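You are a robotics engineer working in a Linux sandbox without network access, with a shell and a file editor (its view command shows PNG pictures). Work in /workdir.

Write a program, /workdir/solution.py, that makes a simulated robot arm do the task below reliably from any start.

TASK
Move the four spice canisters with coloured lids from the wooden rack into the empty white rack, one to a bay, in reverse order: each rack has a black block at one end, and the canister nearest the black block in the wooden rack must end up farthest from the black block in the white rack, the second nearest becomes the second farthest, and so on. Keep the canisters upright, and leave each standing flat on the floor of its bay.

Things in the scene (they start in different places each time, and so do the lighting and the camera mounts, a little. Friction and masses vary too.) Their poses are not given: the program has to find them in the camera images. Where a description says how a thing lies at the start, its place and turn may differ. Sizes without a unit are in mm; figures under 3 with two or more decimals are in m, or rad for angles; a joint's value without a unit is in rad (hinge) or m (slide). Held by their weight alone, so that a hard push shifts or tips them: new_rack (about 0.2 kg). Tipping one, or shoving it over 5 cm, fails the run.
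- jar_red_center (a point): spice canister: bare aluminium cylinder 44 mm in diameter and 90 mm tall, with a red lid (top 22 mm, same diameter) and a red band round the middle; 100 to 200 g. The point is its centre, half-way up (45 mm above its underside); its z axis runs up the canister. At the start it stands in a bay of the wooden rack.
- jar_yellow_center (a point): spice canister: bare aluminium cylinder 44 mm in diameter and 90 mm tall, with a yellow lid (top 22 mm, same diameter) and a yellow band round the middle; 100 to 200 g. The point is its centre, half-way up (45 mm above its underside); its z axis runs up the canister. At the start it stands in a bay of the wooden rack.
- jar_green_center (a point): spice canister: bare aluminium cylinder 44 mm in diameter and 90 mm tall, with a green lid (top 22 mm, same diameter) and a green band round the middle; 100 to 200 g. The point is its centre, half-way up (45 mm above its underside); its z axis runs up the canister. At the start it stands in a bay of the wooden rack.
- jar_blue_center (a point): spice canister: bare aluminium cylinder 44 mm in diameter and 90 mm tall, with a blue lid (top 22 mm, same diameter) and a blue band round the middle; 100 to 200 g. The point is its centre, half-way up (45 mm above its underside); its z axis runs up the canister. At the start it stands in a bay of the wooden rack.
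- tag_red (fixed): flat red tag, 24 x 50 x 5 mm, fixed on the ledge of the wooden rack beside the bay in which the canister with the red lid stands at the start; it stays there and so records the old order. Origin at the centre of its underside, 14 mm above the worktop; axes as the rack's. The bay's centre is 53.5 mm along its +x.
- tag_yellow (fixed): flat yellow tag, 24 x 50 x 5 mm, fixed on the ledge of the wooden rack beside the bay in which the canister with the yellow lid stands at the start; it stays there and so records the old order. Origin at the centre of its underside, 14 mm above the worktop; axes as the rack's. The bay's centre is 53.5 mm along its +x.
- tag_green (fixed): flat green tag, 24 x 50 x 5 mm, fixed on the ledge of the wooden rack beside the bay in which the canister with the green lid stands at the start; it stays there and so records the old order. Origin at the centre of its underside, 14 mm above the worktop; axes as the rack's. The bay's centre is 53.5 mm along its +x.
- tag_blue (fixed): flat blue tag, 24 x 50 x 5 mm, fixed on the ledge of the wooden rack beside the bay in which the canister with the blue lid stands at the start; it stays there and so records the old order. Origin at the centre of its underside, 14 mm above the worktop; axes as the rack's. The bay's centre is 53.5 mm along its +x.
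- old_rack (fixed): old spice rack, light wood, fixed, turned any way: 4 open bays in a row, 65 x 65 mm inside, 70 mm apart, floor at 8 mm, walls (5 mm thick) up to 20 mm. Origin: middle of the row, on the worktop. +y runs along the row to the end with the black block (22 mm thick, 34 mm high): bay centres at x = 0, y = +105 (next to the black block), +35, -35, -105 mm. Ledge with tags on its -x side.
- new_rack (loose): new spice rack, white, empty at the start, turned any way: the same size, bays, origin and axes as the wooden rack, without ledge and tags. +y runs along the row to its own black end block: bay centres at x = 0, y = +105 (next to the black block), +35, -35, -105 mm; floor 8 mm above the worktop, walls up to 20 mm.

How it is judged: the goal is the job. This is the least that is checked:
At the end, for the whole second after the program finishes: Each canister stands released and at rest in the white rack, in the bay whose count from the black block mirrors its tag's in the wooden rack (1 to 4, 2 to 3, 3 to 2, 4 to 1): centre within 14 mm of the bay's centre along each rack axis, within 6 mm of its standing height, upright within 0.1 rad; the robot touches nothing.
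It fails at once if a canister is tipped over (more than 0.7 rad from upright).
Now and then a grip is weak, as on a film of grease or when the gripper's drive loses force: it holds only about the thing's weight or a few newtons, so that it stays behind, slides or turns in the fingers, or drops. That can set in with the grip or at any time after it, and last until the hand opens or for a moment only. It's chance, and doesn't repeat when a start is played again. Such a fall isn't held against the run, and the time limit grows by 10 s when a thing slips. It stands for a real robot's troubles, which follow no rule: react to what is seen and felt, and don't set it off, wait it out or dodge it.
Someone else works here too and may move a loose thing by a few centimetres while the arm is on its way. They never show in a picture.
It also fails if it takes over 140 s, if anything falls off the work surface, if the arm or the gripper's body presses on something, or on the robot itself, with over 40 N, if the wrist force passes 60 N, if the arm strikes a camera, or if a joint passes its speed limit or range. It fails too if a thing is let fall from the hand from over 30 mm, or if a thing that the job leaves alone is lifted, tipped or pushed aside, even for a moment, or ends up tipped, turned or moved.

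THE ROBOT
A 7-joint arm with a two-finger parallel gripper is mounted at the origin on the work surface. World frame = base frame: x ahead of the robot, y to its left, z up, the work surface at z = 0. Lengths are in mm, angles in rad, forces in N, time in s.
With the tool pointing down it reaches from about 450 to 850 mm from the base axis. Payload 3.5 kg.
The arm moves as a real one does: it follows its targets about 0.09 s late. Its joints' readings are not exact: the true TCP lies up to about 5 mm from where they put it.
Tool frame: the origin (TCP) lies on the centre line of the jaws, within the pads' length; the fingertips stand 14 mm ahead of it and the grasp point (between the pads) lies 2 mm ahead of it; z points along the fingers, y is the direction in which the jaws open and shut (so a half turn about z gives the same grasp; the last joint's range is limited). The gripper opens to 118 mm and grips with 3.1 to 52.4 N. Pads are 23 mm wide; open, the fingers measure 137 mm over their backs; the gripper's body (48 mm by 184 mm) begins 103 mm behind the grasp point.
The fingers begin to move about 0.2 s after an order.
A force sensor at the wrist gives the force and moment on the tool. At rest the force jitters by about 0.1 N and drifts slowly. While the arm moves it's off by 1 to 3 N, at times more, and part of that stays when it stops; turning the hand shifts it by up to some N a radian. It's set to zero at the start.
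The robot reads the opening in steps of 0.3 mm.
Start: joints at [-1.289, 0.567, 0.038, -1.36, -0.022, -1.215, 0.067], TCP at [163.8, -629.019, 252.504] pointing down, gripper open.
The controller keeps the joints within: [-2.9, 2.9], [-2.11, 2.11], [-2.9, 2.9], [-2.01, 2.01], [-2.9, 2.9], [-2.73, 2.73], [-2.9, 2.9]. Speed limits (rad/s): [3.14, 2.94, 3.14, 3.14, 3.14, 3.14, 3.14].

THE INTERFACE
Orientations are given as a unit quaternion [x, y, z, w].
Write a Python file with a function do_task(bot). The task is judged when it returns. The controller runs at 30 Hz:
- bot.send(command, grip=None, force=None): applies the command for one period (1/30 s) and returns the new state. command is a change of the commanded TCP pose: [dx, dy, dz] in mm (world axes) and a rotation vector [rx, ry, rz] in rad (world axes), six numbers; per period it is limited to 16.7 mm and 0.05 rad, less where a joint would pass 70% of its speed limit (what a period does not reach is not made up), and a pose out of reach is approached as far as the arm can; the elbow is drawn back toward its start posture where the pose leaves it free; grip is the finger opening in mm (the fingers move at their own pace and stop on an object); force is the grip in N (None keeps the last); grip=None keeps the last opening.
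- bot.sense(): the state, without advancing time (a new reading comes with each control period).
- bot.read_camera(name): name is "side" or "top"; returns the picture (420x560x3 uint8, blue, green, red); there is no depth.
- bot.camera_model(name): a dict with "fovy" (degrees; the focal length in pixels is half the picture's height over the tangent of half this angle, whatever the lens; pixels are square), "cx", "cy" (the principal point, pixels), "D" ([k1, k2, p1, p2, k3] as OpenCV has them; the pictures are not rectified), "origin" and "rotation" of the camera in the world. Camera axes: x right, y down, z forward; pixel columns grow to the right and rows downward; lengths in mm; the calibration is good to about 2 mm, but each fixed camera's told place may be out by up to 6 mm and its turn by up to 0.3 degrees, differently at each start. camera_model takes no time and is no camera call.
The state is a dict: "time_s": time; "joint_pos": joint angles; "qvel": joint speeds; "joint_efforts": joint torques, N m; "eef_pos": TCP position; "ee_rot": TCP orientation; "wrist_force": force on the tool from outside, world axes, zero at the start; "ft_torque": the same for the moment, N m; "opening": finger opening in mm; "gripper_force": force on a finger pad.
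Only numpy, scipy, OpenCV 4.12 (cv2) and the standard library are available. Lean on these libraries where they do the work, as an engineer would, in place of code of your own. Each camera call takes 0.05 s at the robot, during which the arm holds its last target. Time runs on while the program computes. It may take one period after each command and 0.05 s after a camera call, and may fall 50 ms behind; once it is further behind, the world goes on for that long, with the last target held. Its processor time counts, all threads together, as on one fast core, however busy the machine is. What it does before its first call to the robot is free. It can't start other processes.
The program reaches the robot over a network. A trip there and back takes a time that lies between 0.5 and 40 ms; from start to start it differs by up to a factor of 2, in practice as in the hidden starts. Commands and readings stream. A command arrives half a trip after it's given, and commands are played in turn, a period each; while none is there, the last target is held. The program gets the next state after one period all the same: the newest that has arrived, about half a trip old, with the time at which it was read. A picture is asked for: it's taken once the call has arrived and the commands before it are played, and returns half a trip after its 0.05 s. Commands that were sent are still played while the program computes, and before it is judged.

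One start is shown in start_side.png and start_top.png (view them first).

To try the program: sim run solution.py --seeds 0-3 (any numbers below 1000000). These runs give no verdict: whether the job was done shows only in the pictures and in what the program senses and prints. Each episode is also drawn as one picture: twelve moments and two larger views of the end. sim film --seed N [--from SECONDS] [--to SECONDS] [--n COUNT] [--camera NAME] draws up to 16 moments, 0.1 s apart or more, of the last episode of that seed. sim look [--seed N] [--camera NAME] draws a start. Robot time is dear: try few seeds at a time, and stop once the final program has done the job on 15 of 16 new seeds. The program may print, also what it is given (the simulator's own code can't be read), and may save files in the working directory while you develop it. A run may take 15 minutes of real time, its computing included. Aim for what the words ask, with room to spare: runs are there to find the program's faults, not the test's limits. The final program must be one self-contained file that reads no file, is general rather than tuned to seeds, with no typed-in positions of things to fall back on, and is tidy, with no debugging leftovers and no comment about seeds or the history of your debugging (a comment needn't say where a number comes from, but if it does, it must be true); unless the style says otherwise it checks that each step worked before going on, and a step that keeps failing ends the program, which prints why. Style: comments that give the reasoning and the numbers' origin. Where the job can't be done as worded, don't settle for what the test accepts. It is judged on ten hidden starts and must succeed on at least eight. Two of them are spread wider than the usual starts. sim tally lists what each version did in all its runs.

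View /workdir/start_side.png

View /workdir/start_top.png

```bash
cd /workdir; ls -la; sim --help; sim run --help; sim look --help; sim film --help; nproc; python3 -V
```

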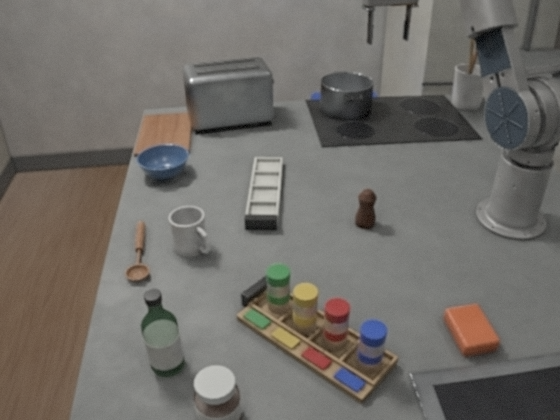

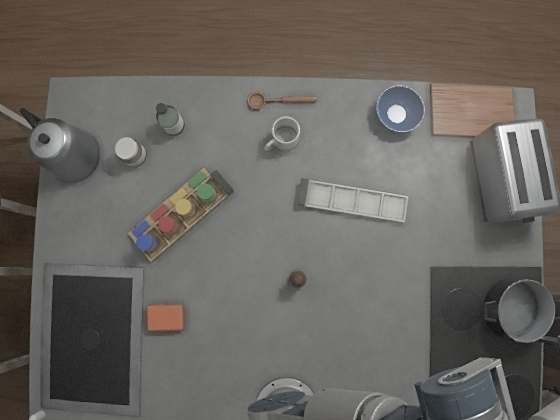

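```text
total 588
drwxr-xr-x  3 agent agent   4096 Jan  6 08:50 .
drwxr-xr-x 23 root  root    4096 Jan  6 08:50 ..
drwxr-xr-x  2 agent agent   4096 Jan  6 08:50 pics
-rw-r--r--  1 agent agent 299144 Jan  1  1970 start_side.png
-rw-r--r--  1 agent agent 286159 Jan  1  1970 start_top.png
usage: sim [-h] {run,look,film,tally} ...

positional arguments:
  {run,look,film,tally}

options:
  -h, --help            show this help message and exit
usage: sim run [-h] [--seeds SEEDS] [--film] program

positional arguments:
  program

options:
  -h, --help     show this help message and exit
  --seeds SEEDS
  --film
usage: sim look [-h] [--seed SEED] [--camera CAMERA]

options:
  -h, --help       show this help message and exit
  --seed SEED
  --camera CAMERA
usage: sim film [-h] [--seed SEED] [--from START] [--to STOP] [--n N]
                [--camera CAMERA]

options:
  -h, --help       show this help message and exit
  --seed SEED
  --from START
  --to STOP
  --n N
  --camera CAMERA
4
Python 3.13.15
```

```bash
cd /workdir; time sim look --seed 0; sim look --seed 1 --camera top; ls -la pics; sim tally; python3 -c "
import cv2;print(cv2.imread('start_top.png').shape)"
```

```text
picture: /workdir/pics/look_1.png
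picture: /workdir/pics/look_2.png
total 596
drwxr-xr-x 2 agent agent   4096 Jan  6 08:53 .
drwxr-xr-x 3 agent agent   4096 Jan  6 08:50 ..
-rw-r--r-- 1 agent agent 301012 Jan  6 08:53 look_1.png
-rw-r--r-- 1 agent agent 295225 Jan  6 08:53 look_2.png
no runs yet
(420, 560, 3)

real	0m1.279s
user	0m0.020s
sys	0m0.004s
```

```bash
cd /workdir; mkdir -p dev/looks; for s in $(seq 0 39); do for c in top side; do p=$(sim look --seed $s --camera $c | awk '{print $2}'); mv $p dev/looks/${c}_$s.png; done; done
python3 -c "
import cv2,numpy as np
for c in ['top','side']:
  im=[cv2.imread(f'dev/looks/{c}_{s}.png') for s in range(12)]
  cv2.imwrite(f'dev/m_{c}.png',np.vstack([np.hstack(im[i:i+3]) for i in range(0,12,3)]))
"
```

View /workdir/dev/m_top.png

View /workdir/dev/m_side.png

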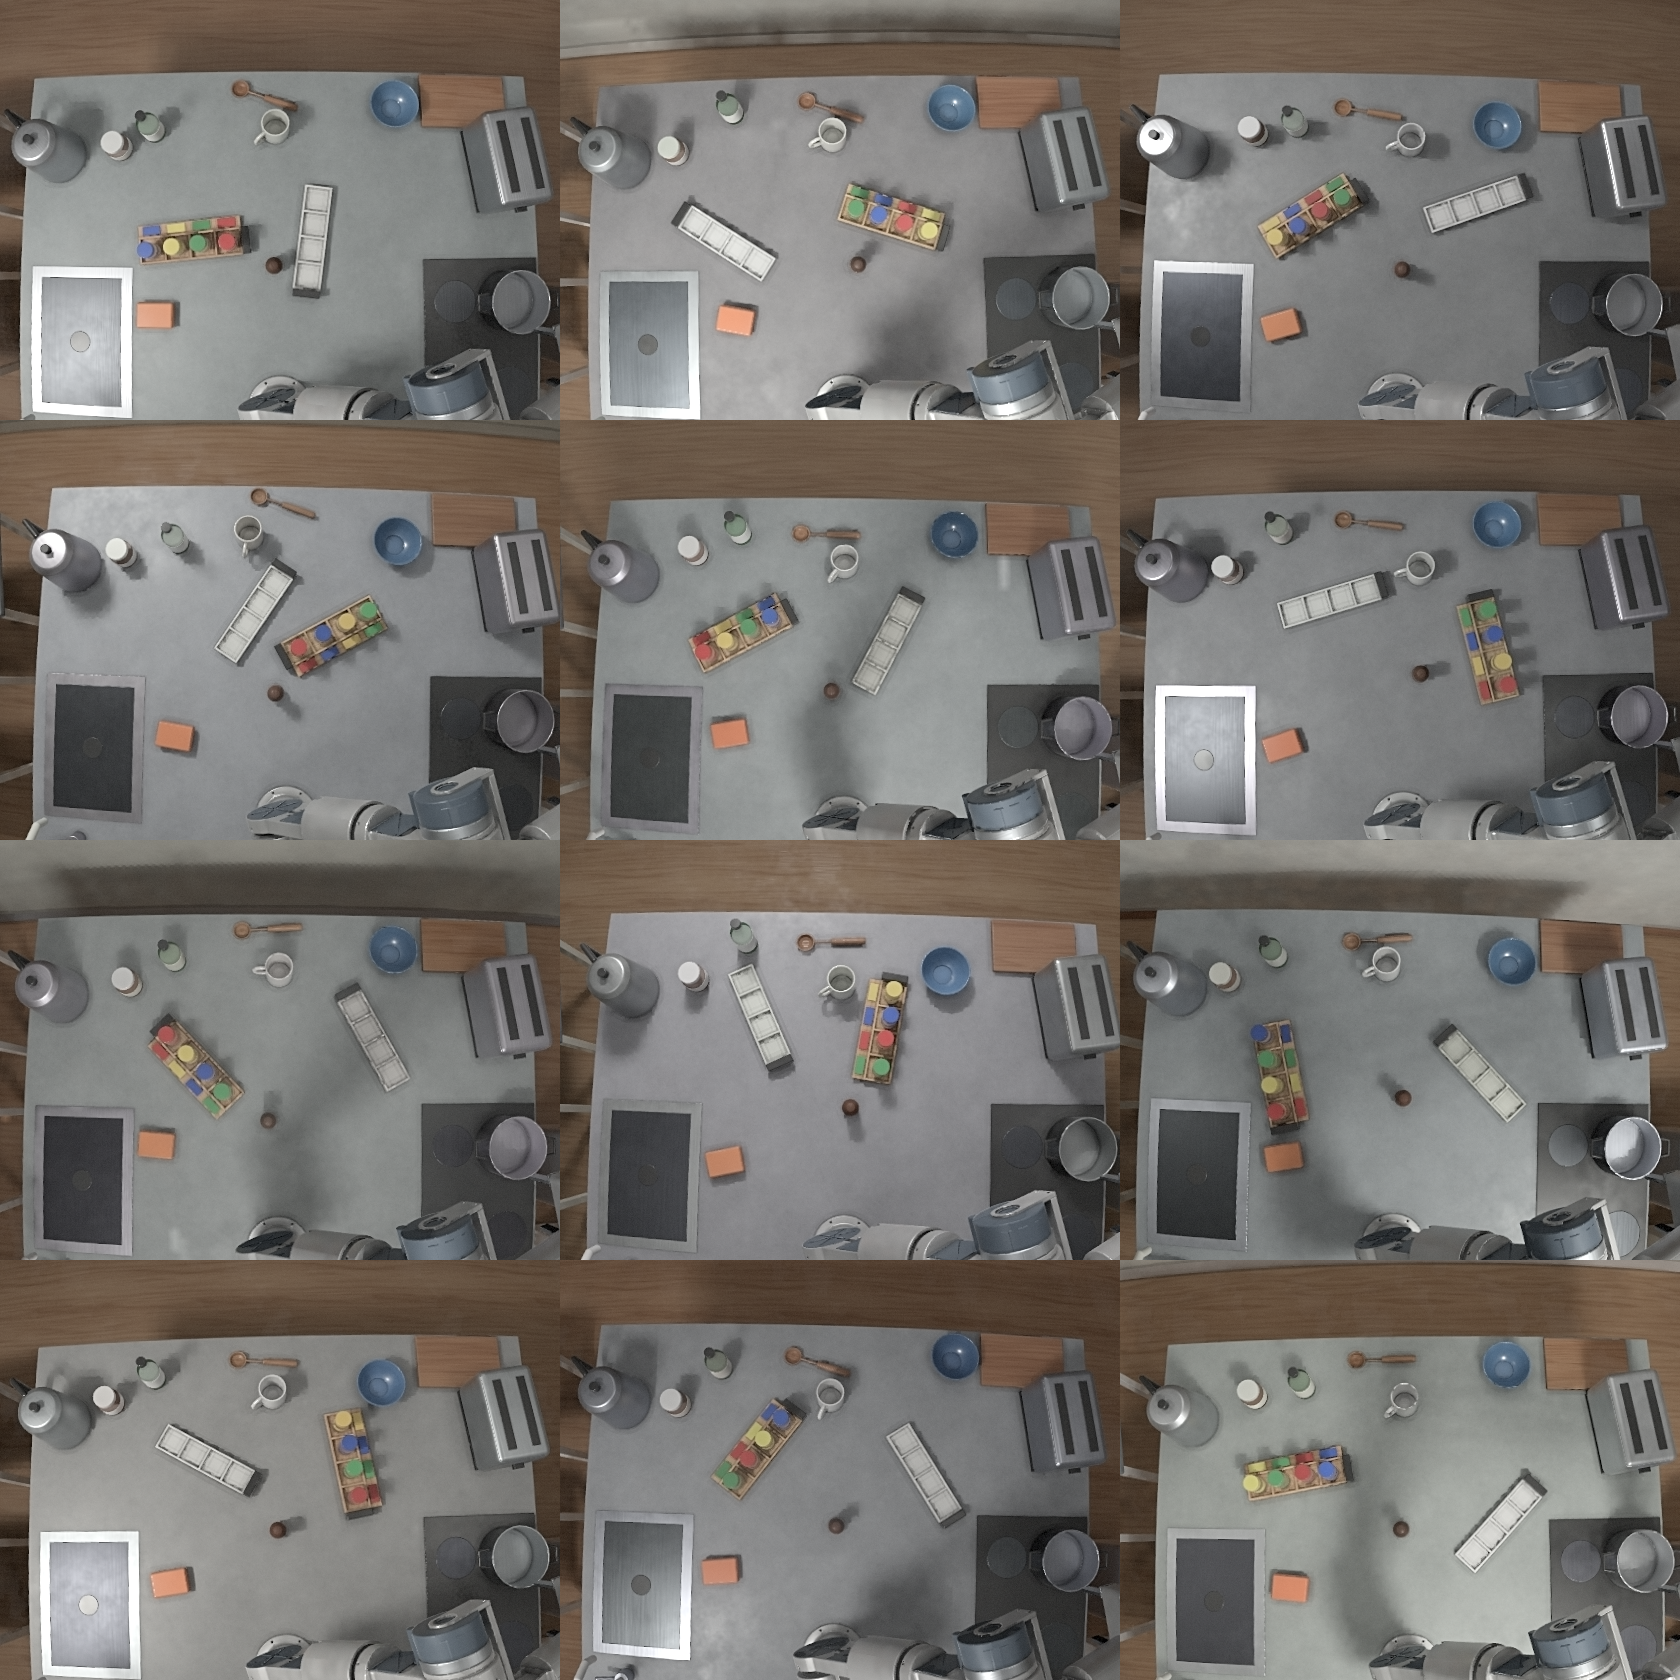

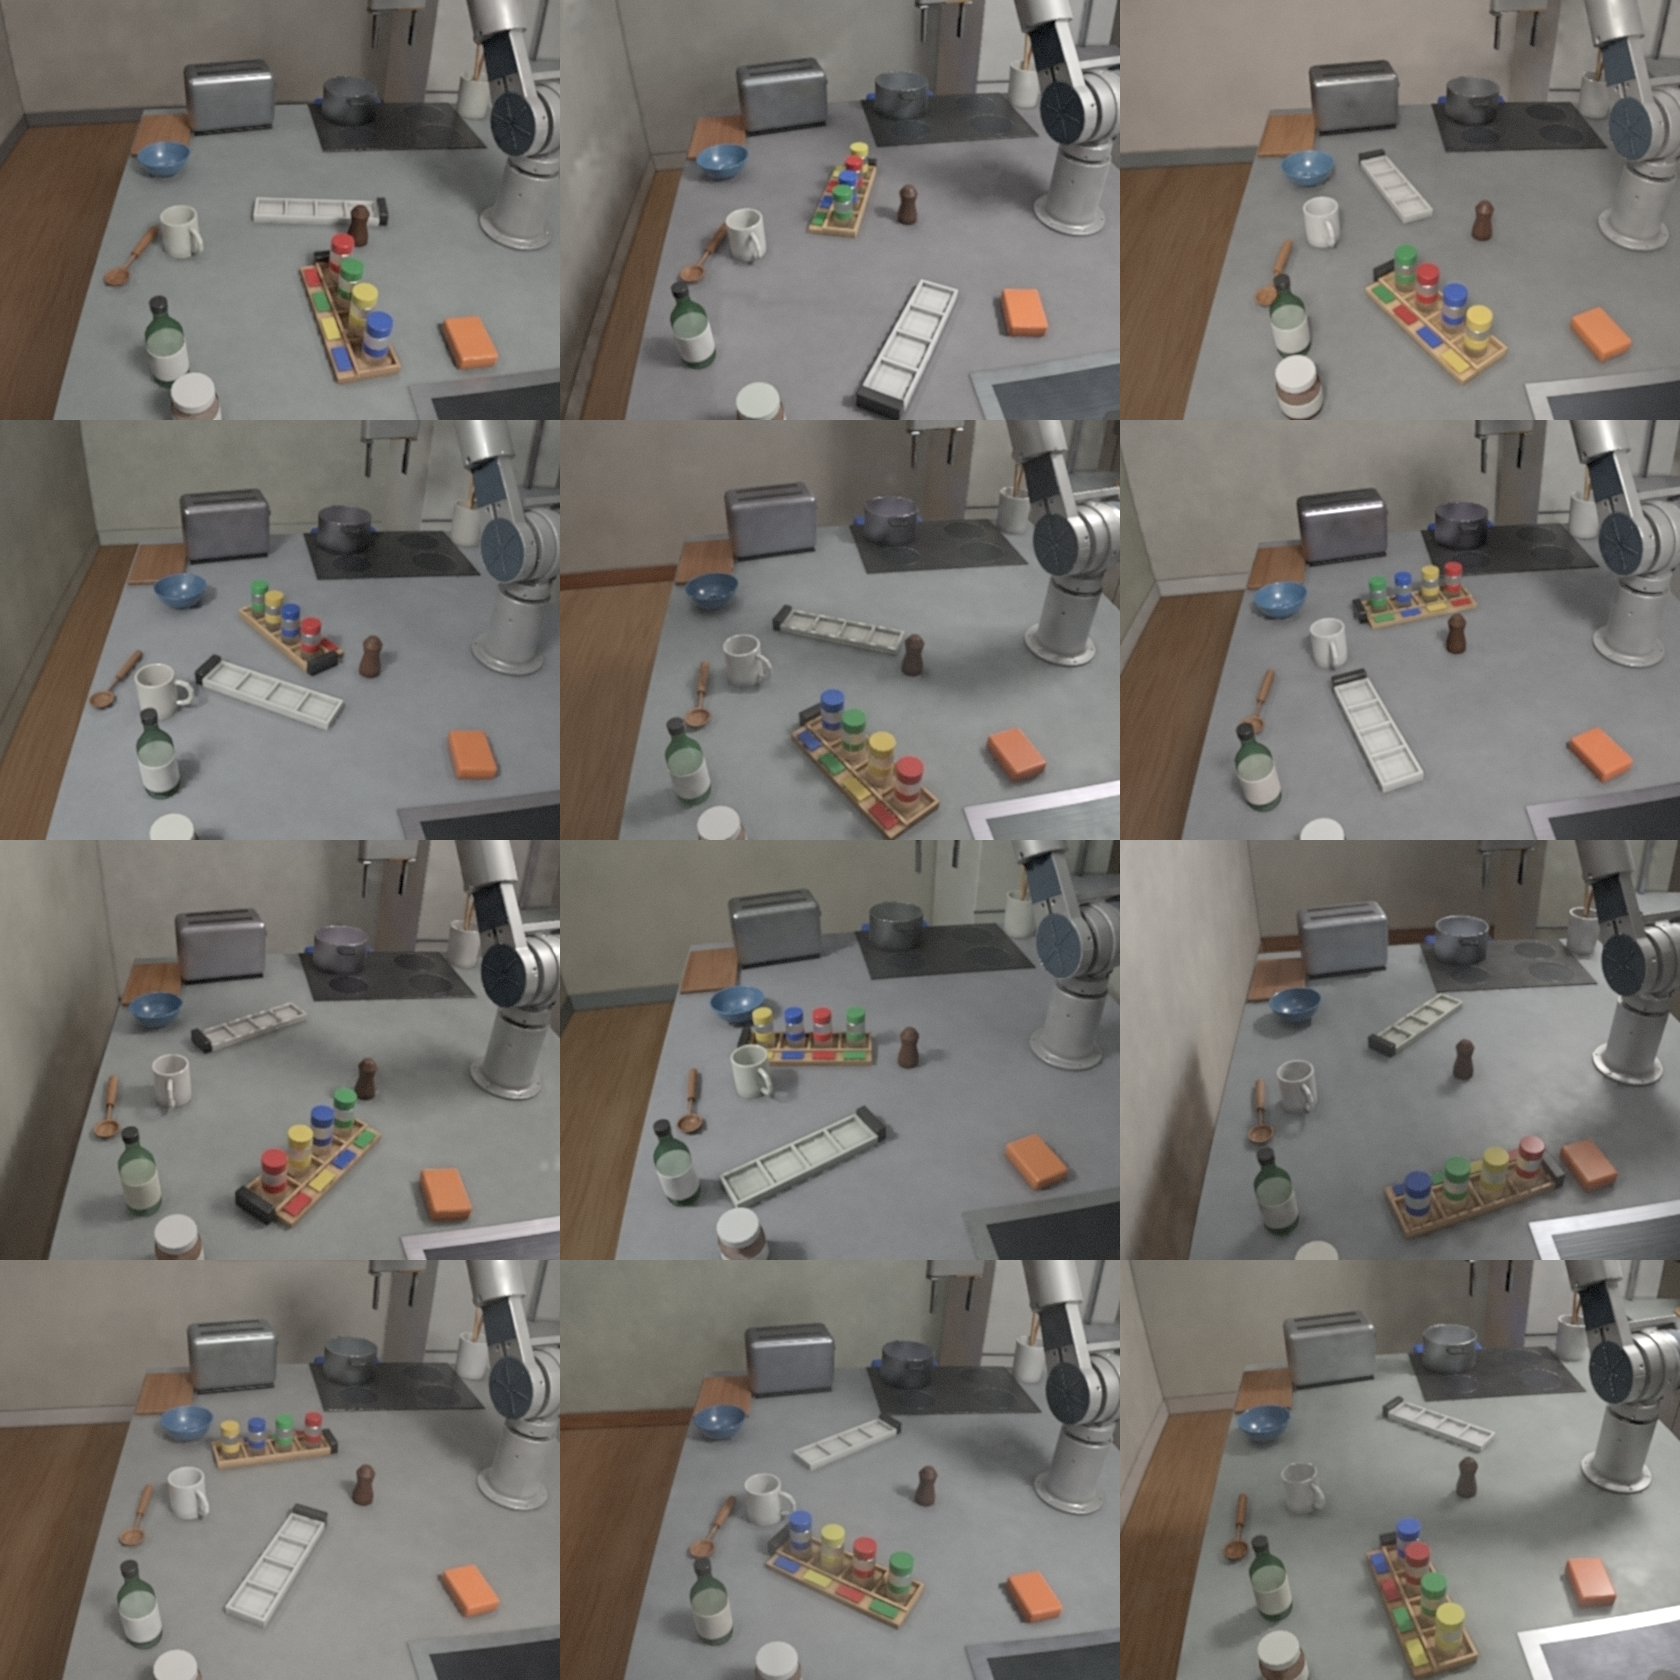

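```bash
cd /workdir; mkdir -p dev/data; cat > dev/probe.py <<'E'
import pickle, time, numpy as np
def do_task(bot):
    d={'state':bot.sense()}
    for c in ('top','side'):
        d[c]=[bot.read_camera(c) for _ in range(2)]
        d[c+'_m']=bot.camera_model(c)
    print(d['top_m'],d['side_m'])
    pickle.dump(d,open('/workdir/dev/data/p_%d.pkl'%int(time.time()*1000),'wb'))
    print(bot.sense())
E
time sim run dev/probe.py --seeds 0-3; ls dev/data pics; sim tally
```

```text
seed 0: ran (1.57 s)
  peaks (forces smoothed over 0.04 s; joint_speed as a share of its limit): {'wrist_N': 0.02, 'joint_speed': 0.0}
  printed:
    {'fovy': 46.15896554590552, 'cx': 282.28284709395734, 'cy': 208.37116182518767, 'D': array([-0.16156447,  0.        ,  0.        ,  0.        ,  0.        ]), 'origin': array([ 382.47554746,   -4.56583311, 1364.85328549]), 'rotation': array([-0.70325415,  0.70836973, -0.0433554 ,  0.04202661])} {'fovy': 42.81441547274778, 'cx': 284.83792180289845, 'cy': 213.8652763308227, 'D': array([-0.17026656,  0.        ,  0.        ,  0.        ,  0.        ]), 'origin': array([639.98841949, 929.32831997, 710.30386395]), 'rotation': array([ 0.03674675,  0.88482889, -0.46355736, -0.0290188 ])}
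    {'time_s': 0.2583, 'joint_pos': array([-1.28919591,  0.56745445,  0.03861033, -1.36060554, -0.02201367,
           -1.21529739,  0.06699219]), 'qvel': array([-4.34572124e-04, -8.65145519e-05,  3.85060182e-04, -6.46167093e-04,
           -9.12856654e-04,  3.66720961e-04, -4.48730824e-04]), 'joint_efforts': array([-4.59964639e-02, -3.94139596e+01, -1.70781957e+00,  1.18284759e+01,
           -5.69932283e-01,  1.01167500e-02, -7.70482153e-04]), 'eef_pos': array([ 163.81386104, -628.75183898,  251.75261565]), 'ee_rot': array([ 7.91237065e-01, -6.11509157e-01, -5.25057873e-04, -4.25885818e-04]), 'wrist_force': array([-0.03551327,  0.10235796,  0.04712395]), 'ft_torque': array([-0.01307146, -0.00378551, -0.0033057 ]), 'gripper_force': 0.0, 'opening': 117.83200000000001}
seed 1: ran (1.58 s)
  peaks (forces smoothed over 0.04 s; joint_speed as a share of its limit): {'wrist_N': 0.02, 'joint_speed': 0.0}
  printed:
    {'fovy': 46.15896554590552, 'cx': 282.28284709395734, 'cy': 208.37116182518767, 'D': array([-0.16156447,  0.        ,  0.        ,  0.        ,  0.        ]), 'origin': array([ 364.96952508,    6.00671515, 1385.91268374]), 'rotation': array([-0.69844799,  0.71276436, -0.04454882,  0.04639806])} {'fovy': 42.81441547274778, 'cx': 284.83792180289845, 'cy': 213.8652763308227, 'D': array([-0.17026656,  0.        ,  0.        ,  0.        ,  0.        ]), 'origin': array([639.55511614, 943.65722701, 724.72221093]), 'rotation': array([ 0.05777574,  0.88557155, -0.46047362, -0.01972408])}
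    {'time_s': 0.275, 'joint_pos': array([-1.28920118,  0.56744337,  0.03860631, -1.36061057, -0.02201063,
           -1.21529544,  0.06699943]), 'qvel': array([-1.77025816e-04,  3.33884428e-04, -9.06694547e-04,  9.54723822e-04,
            3.98549437e-04,  5.01744488e-05, -5.90652176e-04]), 'joint_efforts': array([-8.97497464e-03, -3.94048743e+01, -1.72319227e+00,  1.17862587e+01,
           -5.17094589e-01, -6.58273250e-03,  2.73702547e-02]), 'eef_pos': array([ 163.80875217, -628.75138084,  251.75803971]), 'ee_rot': array([ 7.91231914e-01, -6.11515826e-01, -5.21696304e-04, -4.23796615e-04]), 'wrist_force': array([-0.06102849, -0.0673797 , -0.1688977 ]), 'ft_torque': array([-0.007176  , -0.00581195, -0.00753501]), 'gripper_force': 0.0, 'opening': 117.83200000000001}
seed 2: ran (1.58 s)
  peaks (forces smoothed over 0.04 s; joint_speed as a share of its limit): {'wrist_N': 0.02, 'joint_speed': 0.0}
  printed:
    {'fovy': 46.15896554590552, 'cx': 282.28284709395734, 'cy': 208.37116182518767, 'D': array([-0.16156447,  0.        ,  0.        ,  0.        ,  0.        ]), 'origin': array([ 376.39892023,   22.96202207, 1391.22208499]), 'rotation': array([ 0.71129871, -0.70001186,  0.0521516 , -0.0363009 ])} {'fovy': 42.81441547274778, 'cx': 284.83792180289845, 'cy': 213.8652763308227, 'D': array([-0.17026656,  0.        ,  0.        ,  0.        ,  0.        ]), 'origin': array([635.82855981, 947.5884716 , 746.47885883]), 'rotation': array([ 0.03486858,  0.88874331, -0.4566564 , -0.01960705])}
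    {'time_s': 0.275, 'joint_pos': array([-1.28919516,  0.56744152,  0.03861792, -1.36060521, -0.02201916,
           -1.21530029,  0.06700295]), 'qvel': array([ 0.0002071 , -0.0001409 , -0.00037367,  0.00082113, -0.00016013,
           -0.00085634, -0.00055351]), 'joint_efforts': array([ 1.41619008e-02, -3.93914497e+01, -1.68032062e+00,  1.18214235e+01,
           -5.51062272e-01,  1.14035715e-02,  4.04669902e-02]), 'eef_pos': array([ 163.81692181, -628.75139717,  251.7609637 ]), 'ee_rot': array([ 7.91236548e-01, -6.11509832e-01, -5.21137999e-04, -4.22289290e-04]), 'wrist_force': array([-0.13377611,  0.0508442 ,  0.10214324]), 'ft_torque': array([ 0.00764371, -0.003757  ,  0.00485018]), 'gripper_force': 0.0, 'opening': 117.83200000000001}
seed 3: ran (1.57 s)
  peaks (forces smoothed over 0.04 s; joint_speed as a share of its limit): {'wrist_N': 0.02, 'joint_speed': 0.0}
  printed:
    {'fovy': 46.15896554590552, 'cx': 282.28284709395734, 'cy': 208.37116182518767, 'D': array([-0.16156447,  0.        ,  0.        ,  0.        ,  0.        ]), 'origin': array([ 389.42863886,    6.16376974, 1392.13241924]), 'rotation': array([ 0.7143289 , -0.69806761,  0.03223063, -0.03737669])} {'fovy': 42.81441547274778, 'cx': 284.83792180289845, 'cy': 213.8652763308227, 'D': array([-0.17026656,  0.        ,  0.        ,  0.        ,  0.        ]), 'origin': array([619.5348564 , 953.18266701, 710.99941617]), 'rotation': array([ 0.03885776,  0.87836948, -0.47574914, -0.02489747])}
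    {'time_s': 0.2667, 'joint_pos': array([-1.28921422,  0.56744795,  0.03860386, -1.36060576, -0.0220113 ,
           -1.21530583,  0.06700723]), 'qvel': array([-0.00077579,  0.00055972,  0.00095394, -0.00080654, -0.00010779,
            0.00055437, -0.00032402]), 'joint_efforts': array([-1.42683579e-02, -3.94155161e+01, -1.70913998e+00,  1.18933025e+01,
           -5.96338457e-01, -1.13655932e-02, -1.88678101e-03]), 'eef_pos': array([ 163.79851996, -628.75255375,  251.75700864]), 'ee_rot': array([ 7.91224948e-01, -6.11524834e-01, -5.26433817e-04, -4.25900127e-04]), 'wrist_force': array([-0.03446218,  0.07777931, -0.088046  ]), 'ft_torque': array([0.00634413, 0.01774388, 0.01377939]), 'gripper_force': 0.0, 'opening': 117.83200000000001}
4 run
dev/data:
p_1799225736508.pkl
p_1799225736523.pkl
p_1799225736533.pkl
p_1799225736577.pkl

pics:
look_1.png
look_2.png
version 1, dev/probe.py: 4 runs, on seeds 0-3; peak wrist force 0 N, highest fall 0 mm, largest shift of a thing to be left alone 0 mm
The program as it stands hasn't run.

real	0m2.335s
user	0m0.022s
sys	0m0.000s
```

```bash
cd /workdir; cat > dev/z.py <<'E'
import pickle,glob,cv2,numpy as np
L={s:cv2.imread(f'dev/looks/top_{s}.png') for s in range(4)}
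for f in sorted(glob.glob('dev/data/p_*.pkl')):
    d=pickle.load(open(f,'rb'))
    e={s:np.abs(L[s].astype(int)-d['top'][0]).mean() for s in L}
    s=min(e,key=e.get); print(f,s,e[s],np.std(d['top'][0].astype(int)-d['top'][1]),np.std(d['side'][0].astype(int)-d['side'][1]))
    pickle.dump(d,open(f'dev/data/s{s}.pkl','wb'))
def z(n,x,y,w,h,k): return cv2.resize(cv2.imread(f'dev/looks/{n}.png')[y:y+h,x:x+w],None,fx=k,fy=k,interpolation=cv2.INTER_CUBIC)
cv2.imwrite('dev/z.png',np.vstack([np.hstack([z('top_0',125,160,220,150,4),z('top_4',120,150,250,150,4)[:,:880]]),np.hstack([z('side_0',220,180,220,210,4),z('side_4',190,170,220,210,4)])]))
E
python3 dev/z.py; rm dev/data/p_*
```

View /workdir/dev/z.png

```text
dev/data/p_1799225736508.pkl 1 1.5343069727891157 2.0201159166804903 2.795344331400093
dev/data/p_1799225736523.pkl 0 1.587202380952381 2.119781821284359 2.9773242905291557
dev/data/p_1799225736533.pkl 3 1.6648143424036281 2.197772983729751 2.877021795805809
dev/data/p_1799225736577.pkl 2 1.7698639455782312 2.3174875537831428 2.6897301234922493
```

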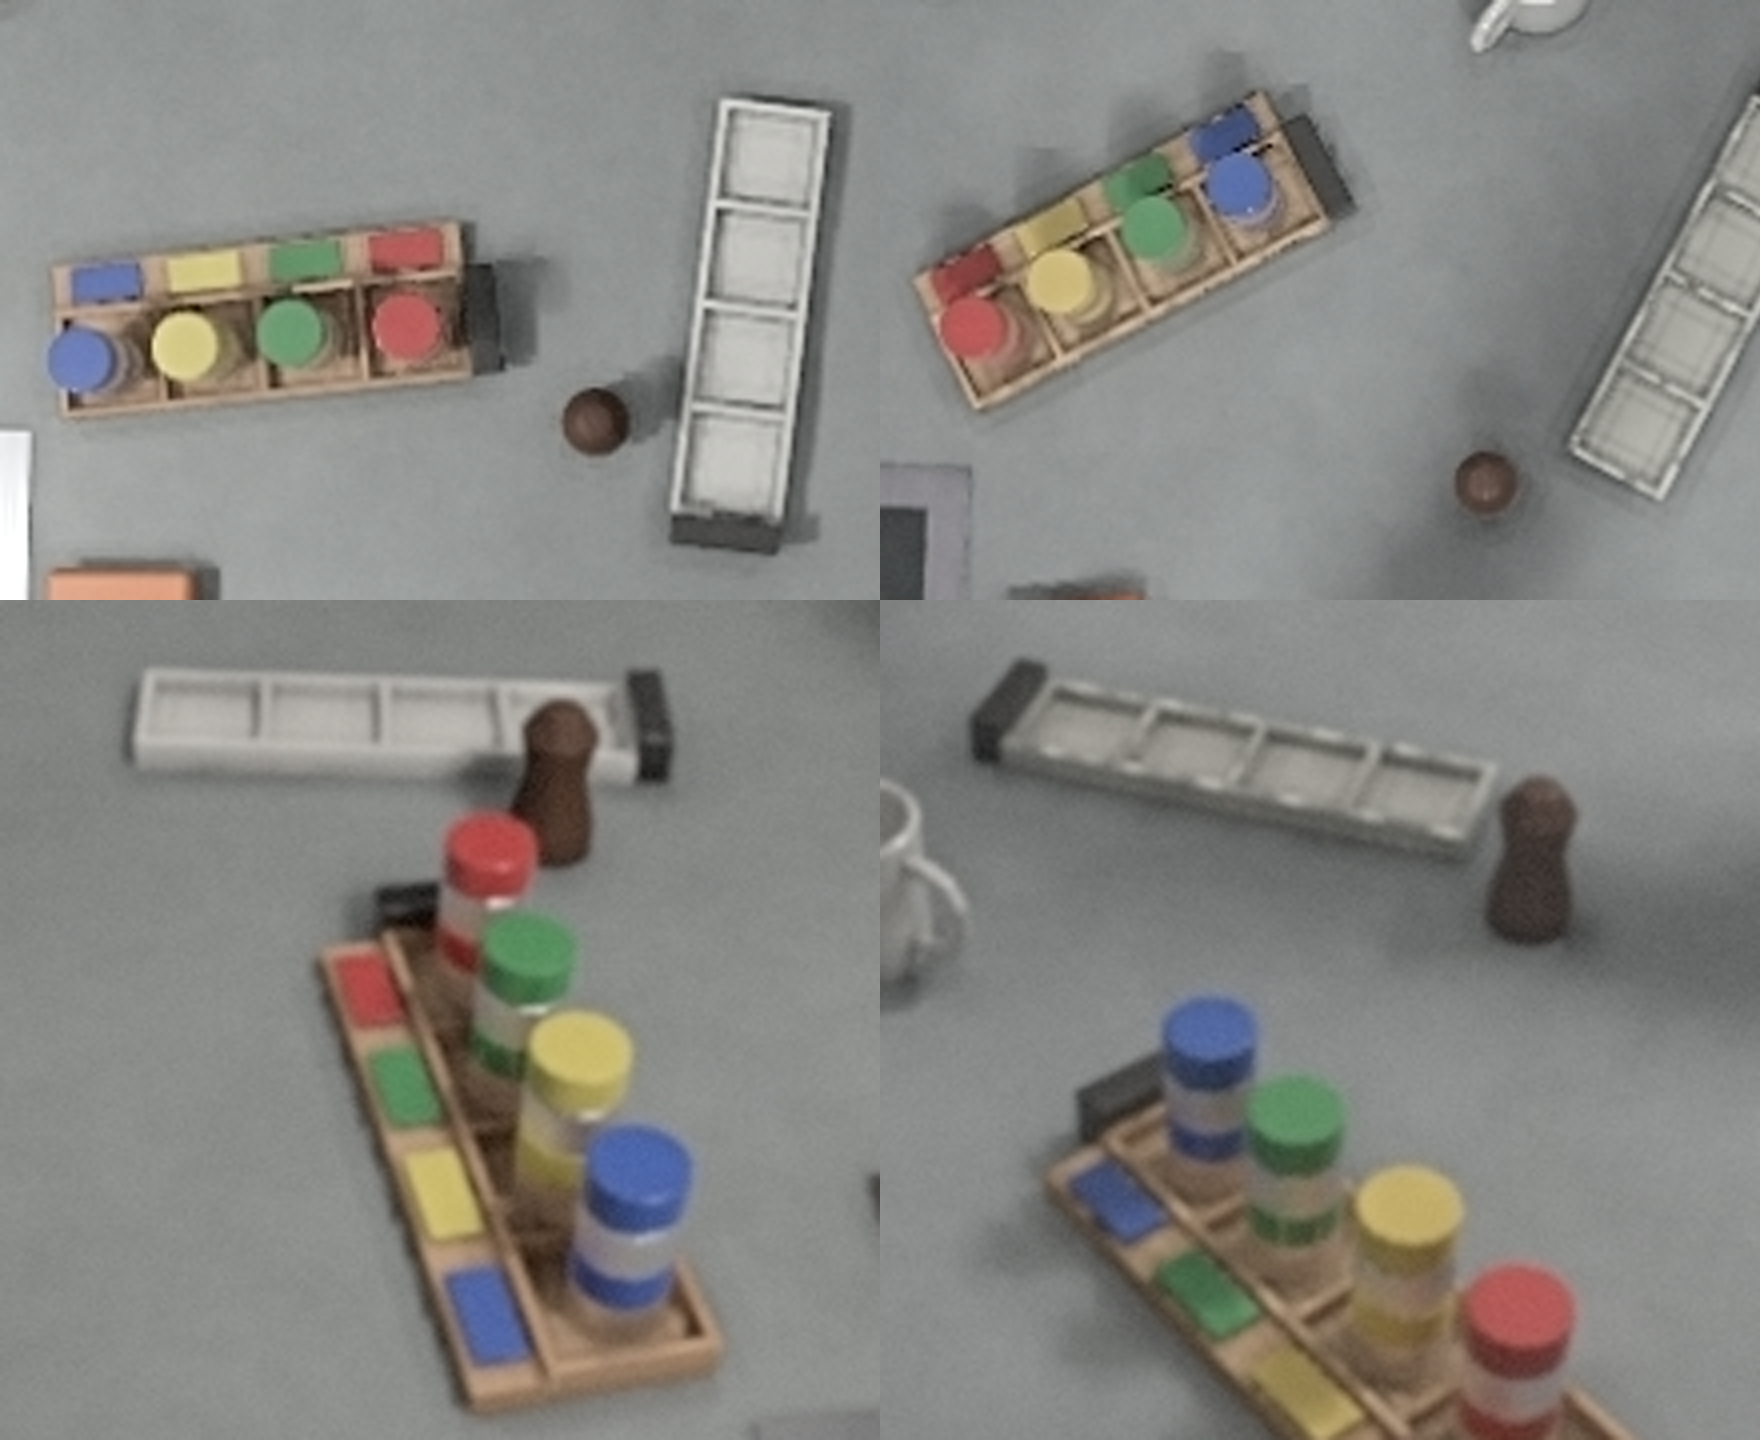

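```bash
cd /workdir; cat > dev/probe2.py <<'E'
import pickle, time, numpy as np
from scipy.spatial.transform import Rotation as R
def do_task(bot):
    s=bot.sense(); P=s['eef_pos'].copy(); Q=R.from_quat(s['ee_rot']); log=[]; shots=[]
    def rot(yaw): return R.from_euler('z',yaw)*R.from_euler('x',np.pi)
    def go(p,q,T,grip=None):
        nonlocal P,Q
        n=int(T*30); p=np.array(p,float); dv=(q*Q.inv()).as_rotvec(); dp=p-P
        u=np.linspace(0,1,n+1); u=u**3*(10-15*u+6*u*u)
        for k in np.diff(u):
            P=P+dp*k
            log.append((bot.send(np.r_[dp*k,dv*k],grip),P.copy()))
        Q=q
        for _ in range(10): log.append((bot.send(np.zeros(6)),P.copy()))
        s=log[-1][0]; print(p,s['eef_pos'].round(1),s['joint_pos'].round(2),s['wrist_force'].round(2),s['opening'])
    def shot(): shots.append((bot.sense(),bot.read_camera('top'),bot.read_camera('side')))
    shot()
    go([560,-200,230],rot(0),2.2); shot()
    go([520,-90,150],rot(0),1); shot()
    go([520,-90,150],rot(0),1,0); shot()
    go([500,250,150],rot(np.pi/2),2,60); shot()
    go([500,250,150],rot(0),1.8,60); shot()
    go([500,250,150],rot(0),.7,0); shot()
    go([420,-50,170],rot(0),1.6,60); shot()
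    go([340,-50,170],rot(0),1.); shot()
    pickle.dump((log,shots),open('/workdir/dev/data/m.pkl','wb'))
E
sim run dev/probe2.py --seeds 0; python3 -c "
import pickle,cv2,numpy as np
log,sh=pickle.load(open('dev/data/m.pkl','rb'))
cv2.imwrite('dev/z.png',np.vstack([np.hstack([sh[i][1],sh[i][2],sh[i+1][1],sh[i+1][2]]) for i in (1,3,5,7)]))"
```

View /workdir/dev/z.png

```text
seed 0: ran (16.47 s)
  peaks (forces smoothed over 0.04 s; joint_speed as a share of its limit): {'wrist_N': 1.35, 'joint_speed': 0.69}
  printed:
    [ 560. -200.  230.] [ 559.9 -200.7  230.9] [-0.47  0.45  0.27 -1.61 -0.13 -1.09 -0.17] [-0.51 -0.18 -0.14] 117.83200000000001
    [520. -90. 150.] [518.7 -90.6 150.5] [-0.21  0.45  0.13 -1.87 -0.08 -0.83 -0.04] [-0.56 -0.54 -0.12] 117.83200000000001
    [520. -90. 150.] [520.4 -90.3 150.7] [-0.15  0.46  0.06 -1.85 -0.03 -0.83 -0.08] [-1.   -0.25 -0.17] 0.5720000000000001
    [500. 250. 150.] [500.1 249.6 150.8] [ 0.32  0.48  0.29 -1.82 -0.17 -0.87 -0.89] [-0.2  -0.82 -0.14] 60.06
    [500. 250. 150.] [500.2 251.3 149.9] [ 0.63  0.56 -0.16 -1.71  0.11 -0.88  0.4 ] [-0.61 -0.25  0.08] 60.06
    [500. 250. 150.] [499.8 249.7 150.8] [ 0.61  0.54 -0.12 -1.72  0.08 -0.88  0.42] [-0.94 -0.19 -0.27] 0.5720000000000001
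    [420. -50. 170.] [419.9 -50.3 170.8] [ 0.26  0.38 -0.39 -2.    0.2  -0.8  -0.27] [-0.9  -0.1  -0.04] 60.06
    [340. -50. 170.] [345.4 -51.2 171.3] [ 0.67  1.13 -1.58 -2.01  1.16 -1.41 -1.34] [-0.82 -0.31 -0.1 ] 60.06
seed 0 drawn, picture: /workdir/pics/film_5_0.png
1 run
```

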